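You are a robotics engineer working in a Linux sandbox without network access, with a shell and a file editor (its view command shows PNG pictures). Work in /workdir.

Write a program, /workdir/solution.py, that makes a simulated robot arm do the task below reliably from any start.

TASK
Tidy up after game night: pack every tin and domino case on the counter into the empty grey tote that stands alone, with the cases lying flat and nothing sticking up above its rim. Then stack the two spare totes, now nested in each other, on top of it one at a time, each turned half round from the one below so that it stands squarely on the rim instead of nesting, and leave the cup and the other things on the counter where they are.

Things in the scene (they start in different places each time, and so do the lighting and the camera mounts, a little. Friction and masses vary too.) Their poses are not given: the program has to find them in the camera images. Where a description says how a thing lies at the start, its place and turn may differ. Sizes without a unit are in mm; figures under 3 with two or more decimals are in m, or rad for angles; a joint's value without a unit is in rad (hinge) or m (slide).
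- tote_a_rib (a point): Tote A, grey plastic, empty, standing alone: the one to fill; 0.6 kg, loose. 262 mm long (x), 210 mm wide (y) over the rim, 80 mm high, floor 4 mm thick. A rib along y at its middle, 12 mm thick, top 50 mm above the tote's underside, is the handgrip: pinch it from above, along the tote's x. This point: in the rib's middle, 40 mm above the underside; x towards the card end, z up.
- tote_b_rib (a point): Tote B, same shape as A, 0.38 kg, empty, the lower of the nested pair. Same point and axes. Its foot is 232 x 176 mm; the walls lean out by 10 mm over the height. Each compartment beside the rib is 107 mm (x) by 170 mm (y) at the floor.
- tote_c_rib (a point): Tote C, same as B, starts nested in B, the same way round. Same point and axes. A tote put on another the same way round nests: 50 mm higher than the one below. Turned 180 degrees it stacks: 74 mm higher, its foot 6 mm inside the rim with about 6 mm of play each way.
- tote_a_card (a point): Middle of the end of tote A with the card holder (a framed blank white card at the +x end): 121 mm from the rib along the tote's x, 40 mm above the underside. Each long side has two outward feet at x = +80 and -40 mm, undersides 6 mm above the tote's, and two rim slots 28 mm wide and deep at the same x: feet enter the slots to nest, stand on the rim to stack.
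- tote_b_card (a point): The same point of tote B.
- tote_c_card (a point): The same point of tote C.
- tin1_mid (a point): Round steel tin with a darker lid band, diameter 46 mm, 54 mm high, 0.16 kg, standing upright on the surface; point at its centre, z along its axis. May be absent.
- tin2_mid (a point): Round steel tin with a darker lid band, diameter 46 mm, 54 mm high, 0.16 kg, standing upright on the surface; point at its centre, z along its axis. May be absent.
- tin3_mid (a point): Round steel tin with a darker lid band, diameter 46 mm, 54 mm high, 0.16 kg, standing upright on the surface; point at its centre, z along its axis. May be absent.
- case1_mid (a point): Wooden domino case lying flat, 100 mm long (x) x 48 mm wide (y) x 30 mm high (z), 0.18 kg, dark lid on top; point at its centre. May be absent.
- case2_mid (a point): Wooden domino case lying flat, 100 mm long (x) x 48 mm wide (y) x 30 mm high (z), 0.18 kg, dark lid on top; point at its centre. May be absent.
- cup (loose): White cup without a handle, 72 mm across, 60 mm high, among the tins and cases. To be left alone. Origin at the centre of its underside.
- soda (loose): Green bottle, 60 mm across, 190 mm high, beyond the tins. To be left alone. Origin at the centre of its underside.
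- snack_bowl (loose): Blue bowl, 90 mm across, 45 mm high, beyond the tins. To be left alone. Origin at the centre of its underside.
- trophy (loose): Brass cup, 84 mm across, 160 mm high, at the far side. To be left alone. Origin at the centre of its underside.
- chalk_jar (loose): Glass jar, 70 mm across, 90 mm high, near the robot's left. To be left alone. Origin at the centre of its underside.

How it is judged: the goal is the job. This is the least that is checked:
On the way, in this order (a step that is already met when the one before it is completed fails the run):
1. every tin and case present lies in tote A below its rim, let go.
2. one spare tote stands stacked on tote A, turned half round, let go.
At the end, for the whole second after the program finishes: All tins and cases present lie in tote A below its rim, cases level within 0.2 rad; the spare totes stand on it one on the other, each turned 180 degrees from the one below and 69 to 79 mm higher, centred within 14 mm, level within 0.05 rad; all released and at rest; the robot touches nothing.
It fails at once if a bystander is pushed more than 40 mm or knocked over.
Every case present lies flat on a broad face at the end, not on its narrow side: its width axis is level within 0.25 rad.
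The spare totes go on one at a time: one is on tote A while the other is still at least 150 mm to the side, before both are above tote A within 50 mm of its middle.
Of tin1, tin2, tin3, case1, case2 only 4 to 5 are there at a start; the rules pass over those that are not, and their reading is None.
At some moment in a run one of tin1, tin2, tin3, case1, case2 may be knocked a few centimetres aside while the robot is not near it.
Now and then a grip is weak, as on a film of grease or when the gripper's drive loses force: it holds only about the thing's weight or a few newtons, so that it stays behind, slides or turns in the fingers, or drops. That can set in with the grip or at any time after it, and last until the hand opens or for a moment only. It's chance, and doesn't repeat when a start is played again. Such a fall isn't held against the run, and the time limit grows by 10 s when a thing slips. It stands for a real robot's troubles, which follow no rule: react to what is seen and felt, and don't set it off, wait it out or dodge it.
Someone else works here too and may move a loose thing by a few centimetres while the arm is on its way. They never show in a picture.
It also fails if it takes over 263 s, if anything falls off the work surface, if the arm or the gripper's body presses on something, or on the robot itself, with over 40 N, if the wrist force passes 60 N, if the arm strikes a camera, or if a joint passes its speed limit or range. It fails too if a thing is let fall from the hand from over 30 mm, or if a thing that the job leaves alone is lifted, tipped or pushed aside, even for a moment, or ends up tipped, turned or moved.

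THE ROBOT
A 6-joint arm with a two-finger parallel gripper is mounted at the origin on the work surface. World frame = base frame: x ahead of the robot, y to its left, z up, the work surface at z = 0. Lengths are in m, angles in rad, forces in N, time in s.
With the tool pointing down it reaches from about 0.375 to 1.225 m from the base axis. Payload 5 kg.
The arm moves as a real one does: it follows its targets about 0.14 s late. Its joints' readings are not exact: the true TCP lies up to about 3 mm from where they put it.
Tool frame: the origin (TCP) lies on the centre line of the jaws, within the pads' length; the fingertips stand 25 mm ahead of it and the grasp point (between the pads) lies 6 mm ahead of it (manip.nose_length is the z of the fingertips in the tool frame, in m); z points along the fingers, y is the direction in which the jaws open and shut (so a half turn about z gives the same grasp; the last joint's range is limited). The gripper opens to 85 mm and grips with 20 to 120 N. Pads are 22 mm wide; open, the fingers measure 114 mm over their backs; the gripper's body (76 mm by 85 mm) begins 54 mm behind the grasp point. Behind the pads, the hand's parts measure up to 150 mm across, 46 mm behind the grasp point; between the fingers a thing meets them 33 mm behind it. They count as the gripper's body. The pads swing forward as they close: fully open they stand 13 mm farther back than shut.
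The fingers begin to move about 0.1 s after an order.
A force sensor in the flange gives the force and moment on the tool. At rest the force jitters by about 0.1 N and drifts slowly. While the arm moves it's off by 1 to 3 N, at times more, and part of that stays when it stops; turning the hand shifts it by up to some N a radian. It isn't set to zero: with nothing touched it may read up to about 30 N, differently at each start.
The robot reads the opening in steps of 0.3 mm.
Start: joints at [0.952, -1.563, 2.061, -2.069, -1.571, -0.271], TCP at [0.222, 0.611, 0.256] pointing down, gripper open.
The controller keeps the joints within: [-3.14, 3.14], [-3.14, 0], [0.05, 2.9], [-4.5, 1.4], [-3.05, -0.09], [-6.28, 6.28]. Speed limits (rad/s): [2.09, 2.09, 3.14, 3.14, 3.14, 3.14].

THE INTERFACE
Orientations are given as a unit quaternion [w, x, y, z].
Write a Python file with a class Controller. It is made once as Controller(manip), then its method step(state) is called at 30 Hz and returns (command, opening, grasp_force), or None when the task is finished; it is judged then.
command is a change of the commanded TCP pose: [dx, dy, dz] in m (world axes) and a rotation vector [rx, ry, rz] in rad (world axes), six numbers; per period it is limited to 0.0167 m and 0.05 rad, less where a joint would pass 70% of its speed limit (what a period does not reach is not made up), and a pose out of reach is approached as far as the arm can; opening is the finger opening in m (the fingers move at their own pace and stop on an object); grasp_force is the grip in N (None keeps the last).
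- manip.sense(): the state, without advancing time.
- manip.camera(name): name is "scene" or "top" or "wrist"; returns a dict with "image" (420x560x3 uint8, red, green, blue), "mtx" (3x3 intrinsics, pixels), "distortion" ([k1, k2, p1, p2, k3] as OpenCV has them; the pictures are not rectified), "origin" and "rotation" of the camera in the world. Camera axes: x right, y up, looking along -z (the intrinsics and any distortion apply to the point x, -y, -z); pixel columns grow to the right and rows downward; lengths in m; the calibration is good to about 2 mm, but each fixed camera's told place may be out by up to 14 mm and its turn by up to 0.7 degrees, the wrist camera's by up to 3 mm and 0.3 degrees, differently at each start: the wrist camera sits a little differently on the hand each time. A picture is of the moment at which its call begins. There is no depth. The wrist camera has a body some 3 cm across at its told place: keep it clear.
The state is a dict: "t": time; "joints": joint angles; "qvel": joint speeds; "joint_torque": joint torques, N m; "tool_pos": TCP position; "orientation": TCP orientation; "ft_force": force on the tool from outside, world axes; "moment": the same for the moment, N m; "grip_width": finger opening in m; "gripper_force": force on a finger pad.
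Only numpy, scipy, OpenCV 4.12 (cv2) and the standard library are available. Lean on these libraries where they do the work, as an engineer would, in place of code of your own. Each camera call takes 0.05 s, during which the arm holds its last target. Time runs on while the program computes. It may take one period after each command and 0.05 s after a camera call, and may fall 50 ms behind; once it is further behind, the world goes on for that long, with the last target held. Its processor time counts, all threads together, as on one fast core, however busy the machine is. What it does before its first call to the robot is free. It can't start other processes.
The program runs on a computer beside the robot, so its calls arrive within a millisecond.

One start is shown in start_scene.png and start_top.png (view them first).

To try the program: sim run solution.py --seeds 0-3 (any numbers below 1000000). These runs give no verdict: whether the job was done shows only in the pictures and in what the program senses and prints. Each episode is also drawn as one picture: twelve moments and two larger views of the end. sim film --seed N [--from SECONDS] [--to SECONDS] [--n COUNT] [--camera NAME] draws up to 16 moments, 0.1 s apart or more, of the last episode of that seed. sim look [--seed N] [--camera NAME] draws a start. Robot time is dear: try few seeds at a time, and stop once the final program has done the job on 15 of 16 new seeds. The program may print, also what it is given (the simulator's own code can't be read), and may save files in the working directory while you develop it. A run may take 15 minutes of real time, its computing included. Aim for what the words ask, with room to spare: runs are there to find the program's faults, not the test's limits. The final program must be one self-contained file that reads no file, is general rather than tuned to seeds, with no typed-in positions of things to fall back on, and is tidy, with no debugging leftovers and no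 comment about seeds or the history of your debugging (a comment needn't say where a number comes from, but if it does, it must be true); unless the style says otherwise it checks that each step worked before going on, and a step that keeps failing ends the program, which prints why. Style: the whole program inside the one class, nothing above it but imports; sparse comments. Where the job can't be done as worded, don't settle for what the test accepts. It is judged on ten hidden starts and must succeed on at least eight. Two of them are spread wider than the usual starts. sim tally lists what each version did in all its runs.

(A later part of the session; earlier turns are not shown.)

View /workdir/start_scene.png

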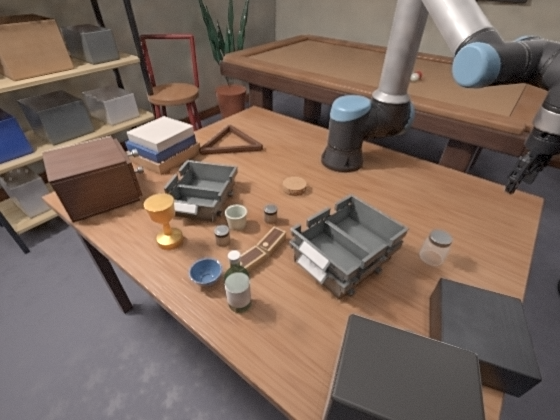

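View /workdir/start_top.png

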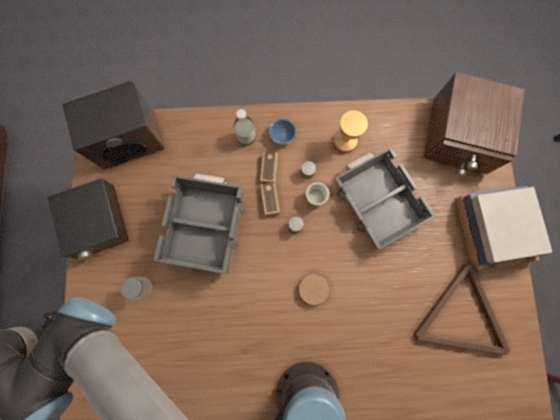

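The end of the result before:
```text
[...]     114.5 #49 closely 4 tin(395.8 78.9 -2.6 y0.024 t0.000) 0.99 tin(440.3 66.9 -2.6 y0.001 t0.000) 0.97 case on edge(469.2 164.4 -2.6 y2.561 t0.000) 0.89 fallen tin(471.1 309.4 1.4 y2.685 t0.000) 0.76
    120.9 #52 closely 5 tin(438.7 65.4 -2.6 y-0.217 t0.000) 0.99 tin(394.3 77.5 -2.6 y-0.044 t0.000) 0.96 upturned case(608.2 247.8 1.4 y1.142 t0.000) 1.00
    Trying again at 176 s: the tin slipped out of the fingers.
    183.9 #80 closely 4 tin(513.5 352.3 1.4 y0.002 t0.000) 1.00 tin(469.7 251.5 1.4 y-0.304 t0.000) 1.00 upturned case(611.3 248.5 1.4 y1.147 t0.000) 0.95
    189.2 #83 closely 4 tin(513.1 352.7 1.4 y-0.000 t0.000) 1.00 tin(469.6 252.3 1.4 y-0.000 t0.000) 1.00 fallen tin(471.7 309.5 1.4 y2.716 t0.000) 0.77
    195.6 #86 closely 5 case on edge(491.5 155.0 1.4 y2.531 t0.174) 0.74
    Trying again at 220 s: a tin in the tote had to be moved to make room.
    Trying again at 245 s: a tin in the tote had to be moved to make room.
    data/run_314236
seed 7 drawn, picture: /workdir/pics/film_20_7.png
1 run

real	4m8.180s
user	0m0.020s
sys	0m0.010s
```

```bash
cd /workdir; ls -la data/run_314236.pkl; sim film --seed 7 --from 35 --to 200 --n 16 --camera wrist; sim film --seed 7 --from 82.5 --to 130 --n 16
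```

View /workdir/pics/film_20_7.png

```text
-rw-r--r-- 1 agent agent 67108864 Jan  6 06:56 data/run_314236.pkl
picture: /workdir/pics/part_1_7.png
picture: /workdir/pics/part_2_7.png
```

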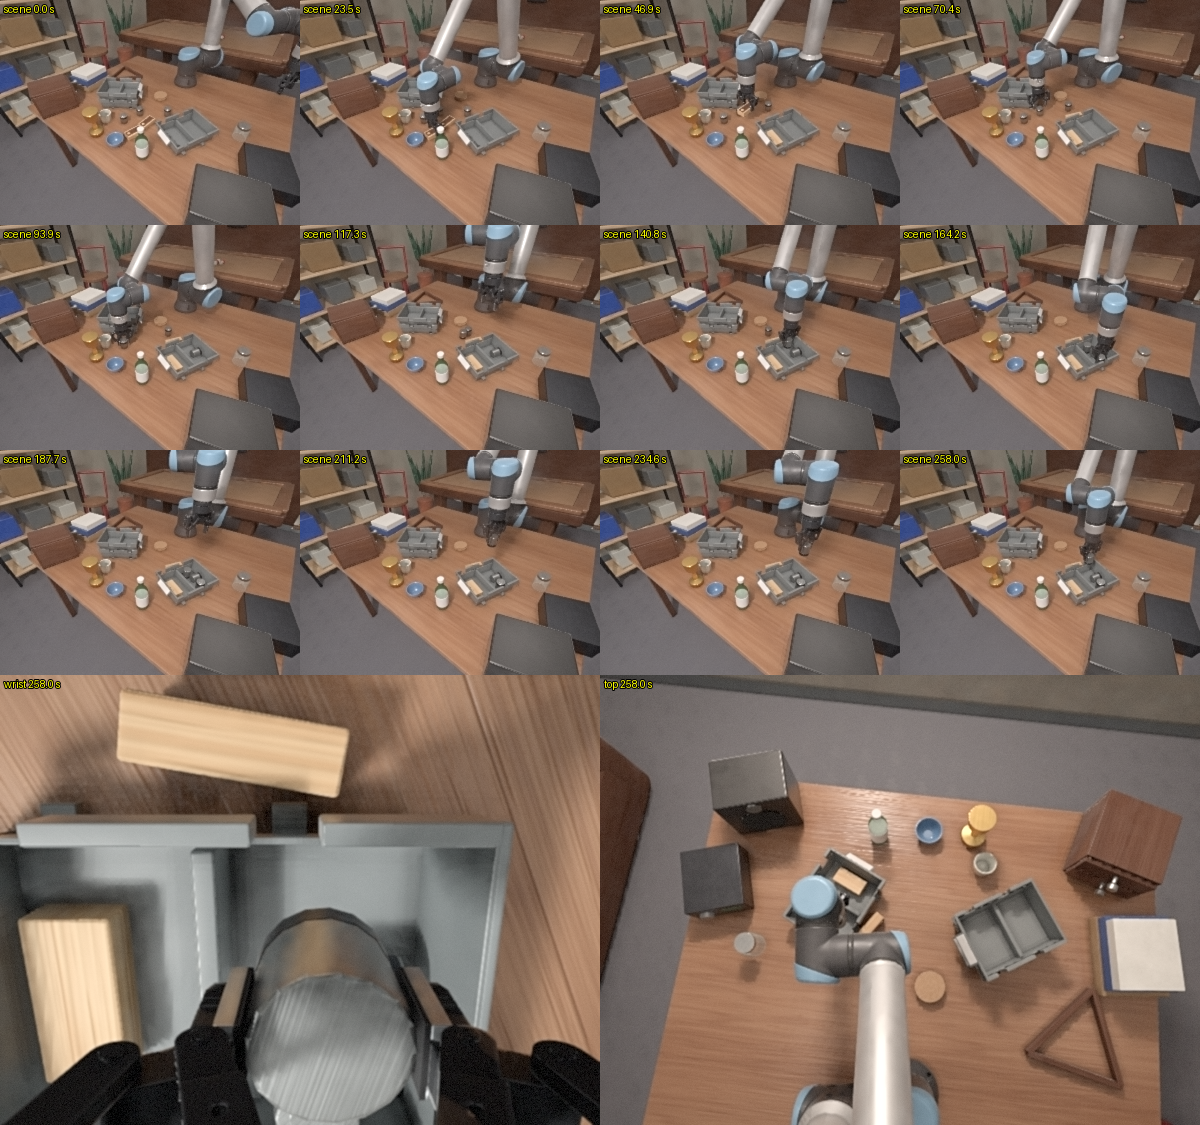

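View /workdir/pics/part_1_7.png

```bash
cd /workdir; tail -8 data/run_314236.log | cut -c1-200; python3 - <<'E'
import pickle
u=pickle._Unpickler(open('data/run_314236.pkl','rb'))
try: u.load()
except Exception as e: print(repr(e))
L=[x for s in u.metastack+[u.stack] for x in s if isinstance(x,tuple) and len(x)==6 and isinstance(x[0],str)]
print(len(L)); pickle.dump((L,None),open('data/run_inj001.pkl','wb'))
E
```

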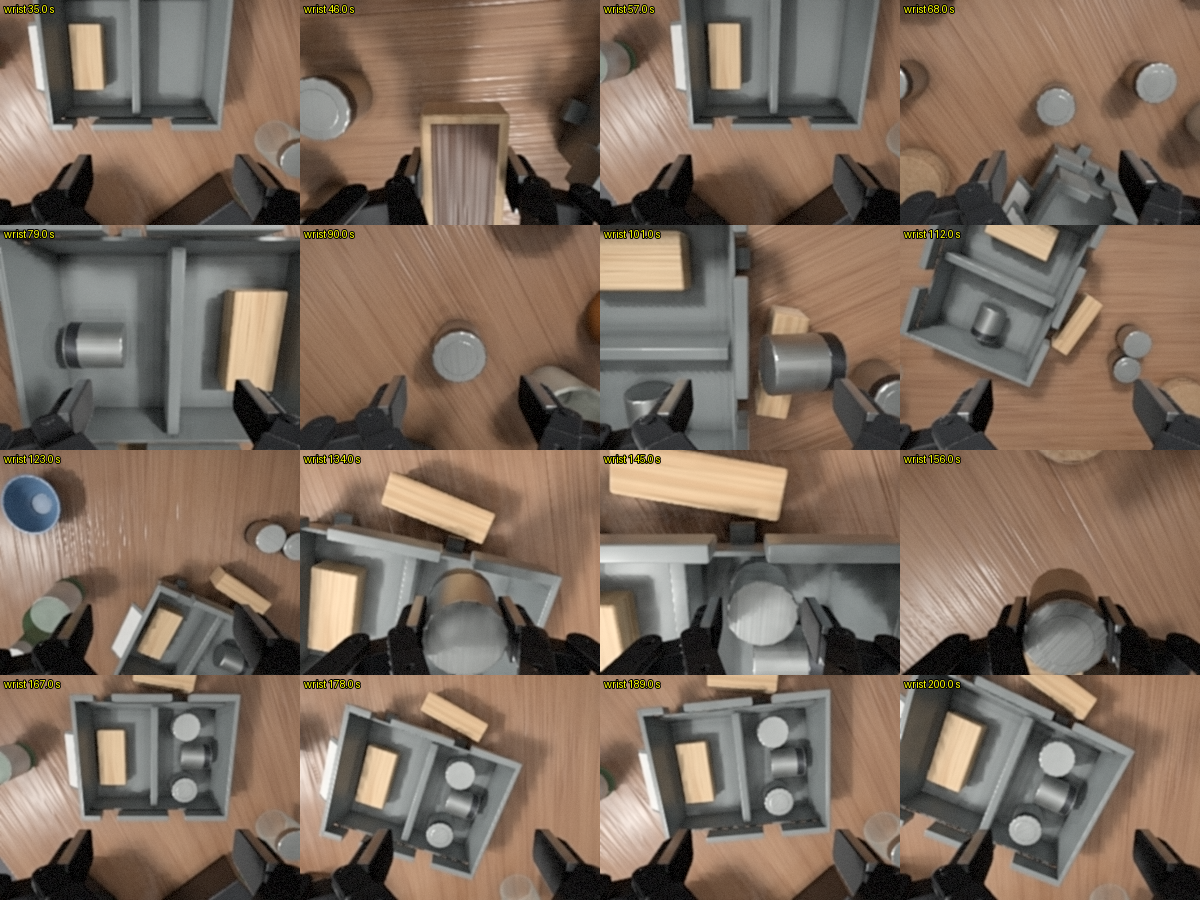

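```text
84.2 #37 closely 5 upturned case(610.6 249.2 1.4 y1.148 t0.000) 0.98 case on edge(469.9 164.1 -2.6 y2.561 t0.000) 0.94 fallen tin(471.0 308.8 1.4 y2.716 t0.000) 0.80
84.2 #37 IN TOTE upturned case(76.7 1.4 3.7 y1.574 t0.000) fallen tin(-75.0 -2.0 3.7 y-3.141 t0.000)
88.3 #38 scan wrist 5 cup(711.4 -173.0 -2.6 y0.000 t0.000) 0.78/1.00 tin(654.6 -72.4 -2.6 y-0.000 t0.000) 0.86/1.00
89.7 #39  watch () False q0.76 s0.46
89.7 #40 scan wrist 5 tin(654.8 -71.5 -2.6 y0.000 t0.000) 0.88/0.96
93.9 #40 GRIP tin (654.8 -71.5 -2.6 y0.000 t0.000) w 45.1 f 41 room 26.9
93.9 #41  fit sight_held wrist tin [0.3 0.  0. ] [-0.    -0.     0.002] q1.00 s0.38
95.3 #42  fit sight_held wrist tin [ 0.   0.  -6.3] [0. 0. 0.] q1.00 s0.58
EOFError()
94
```

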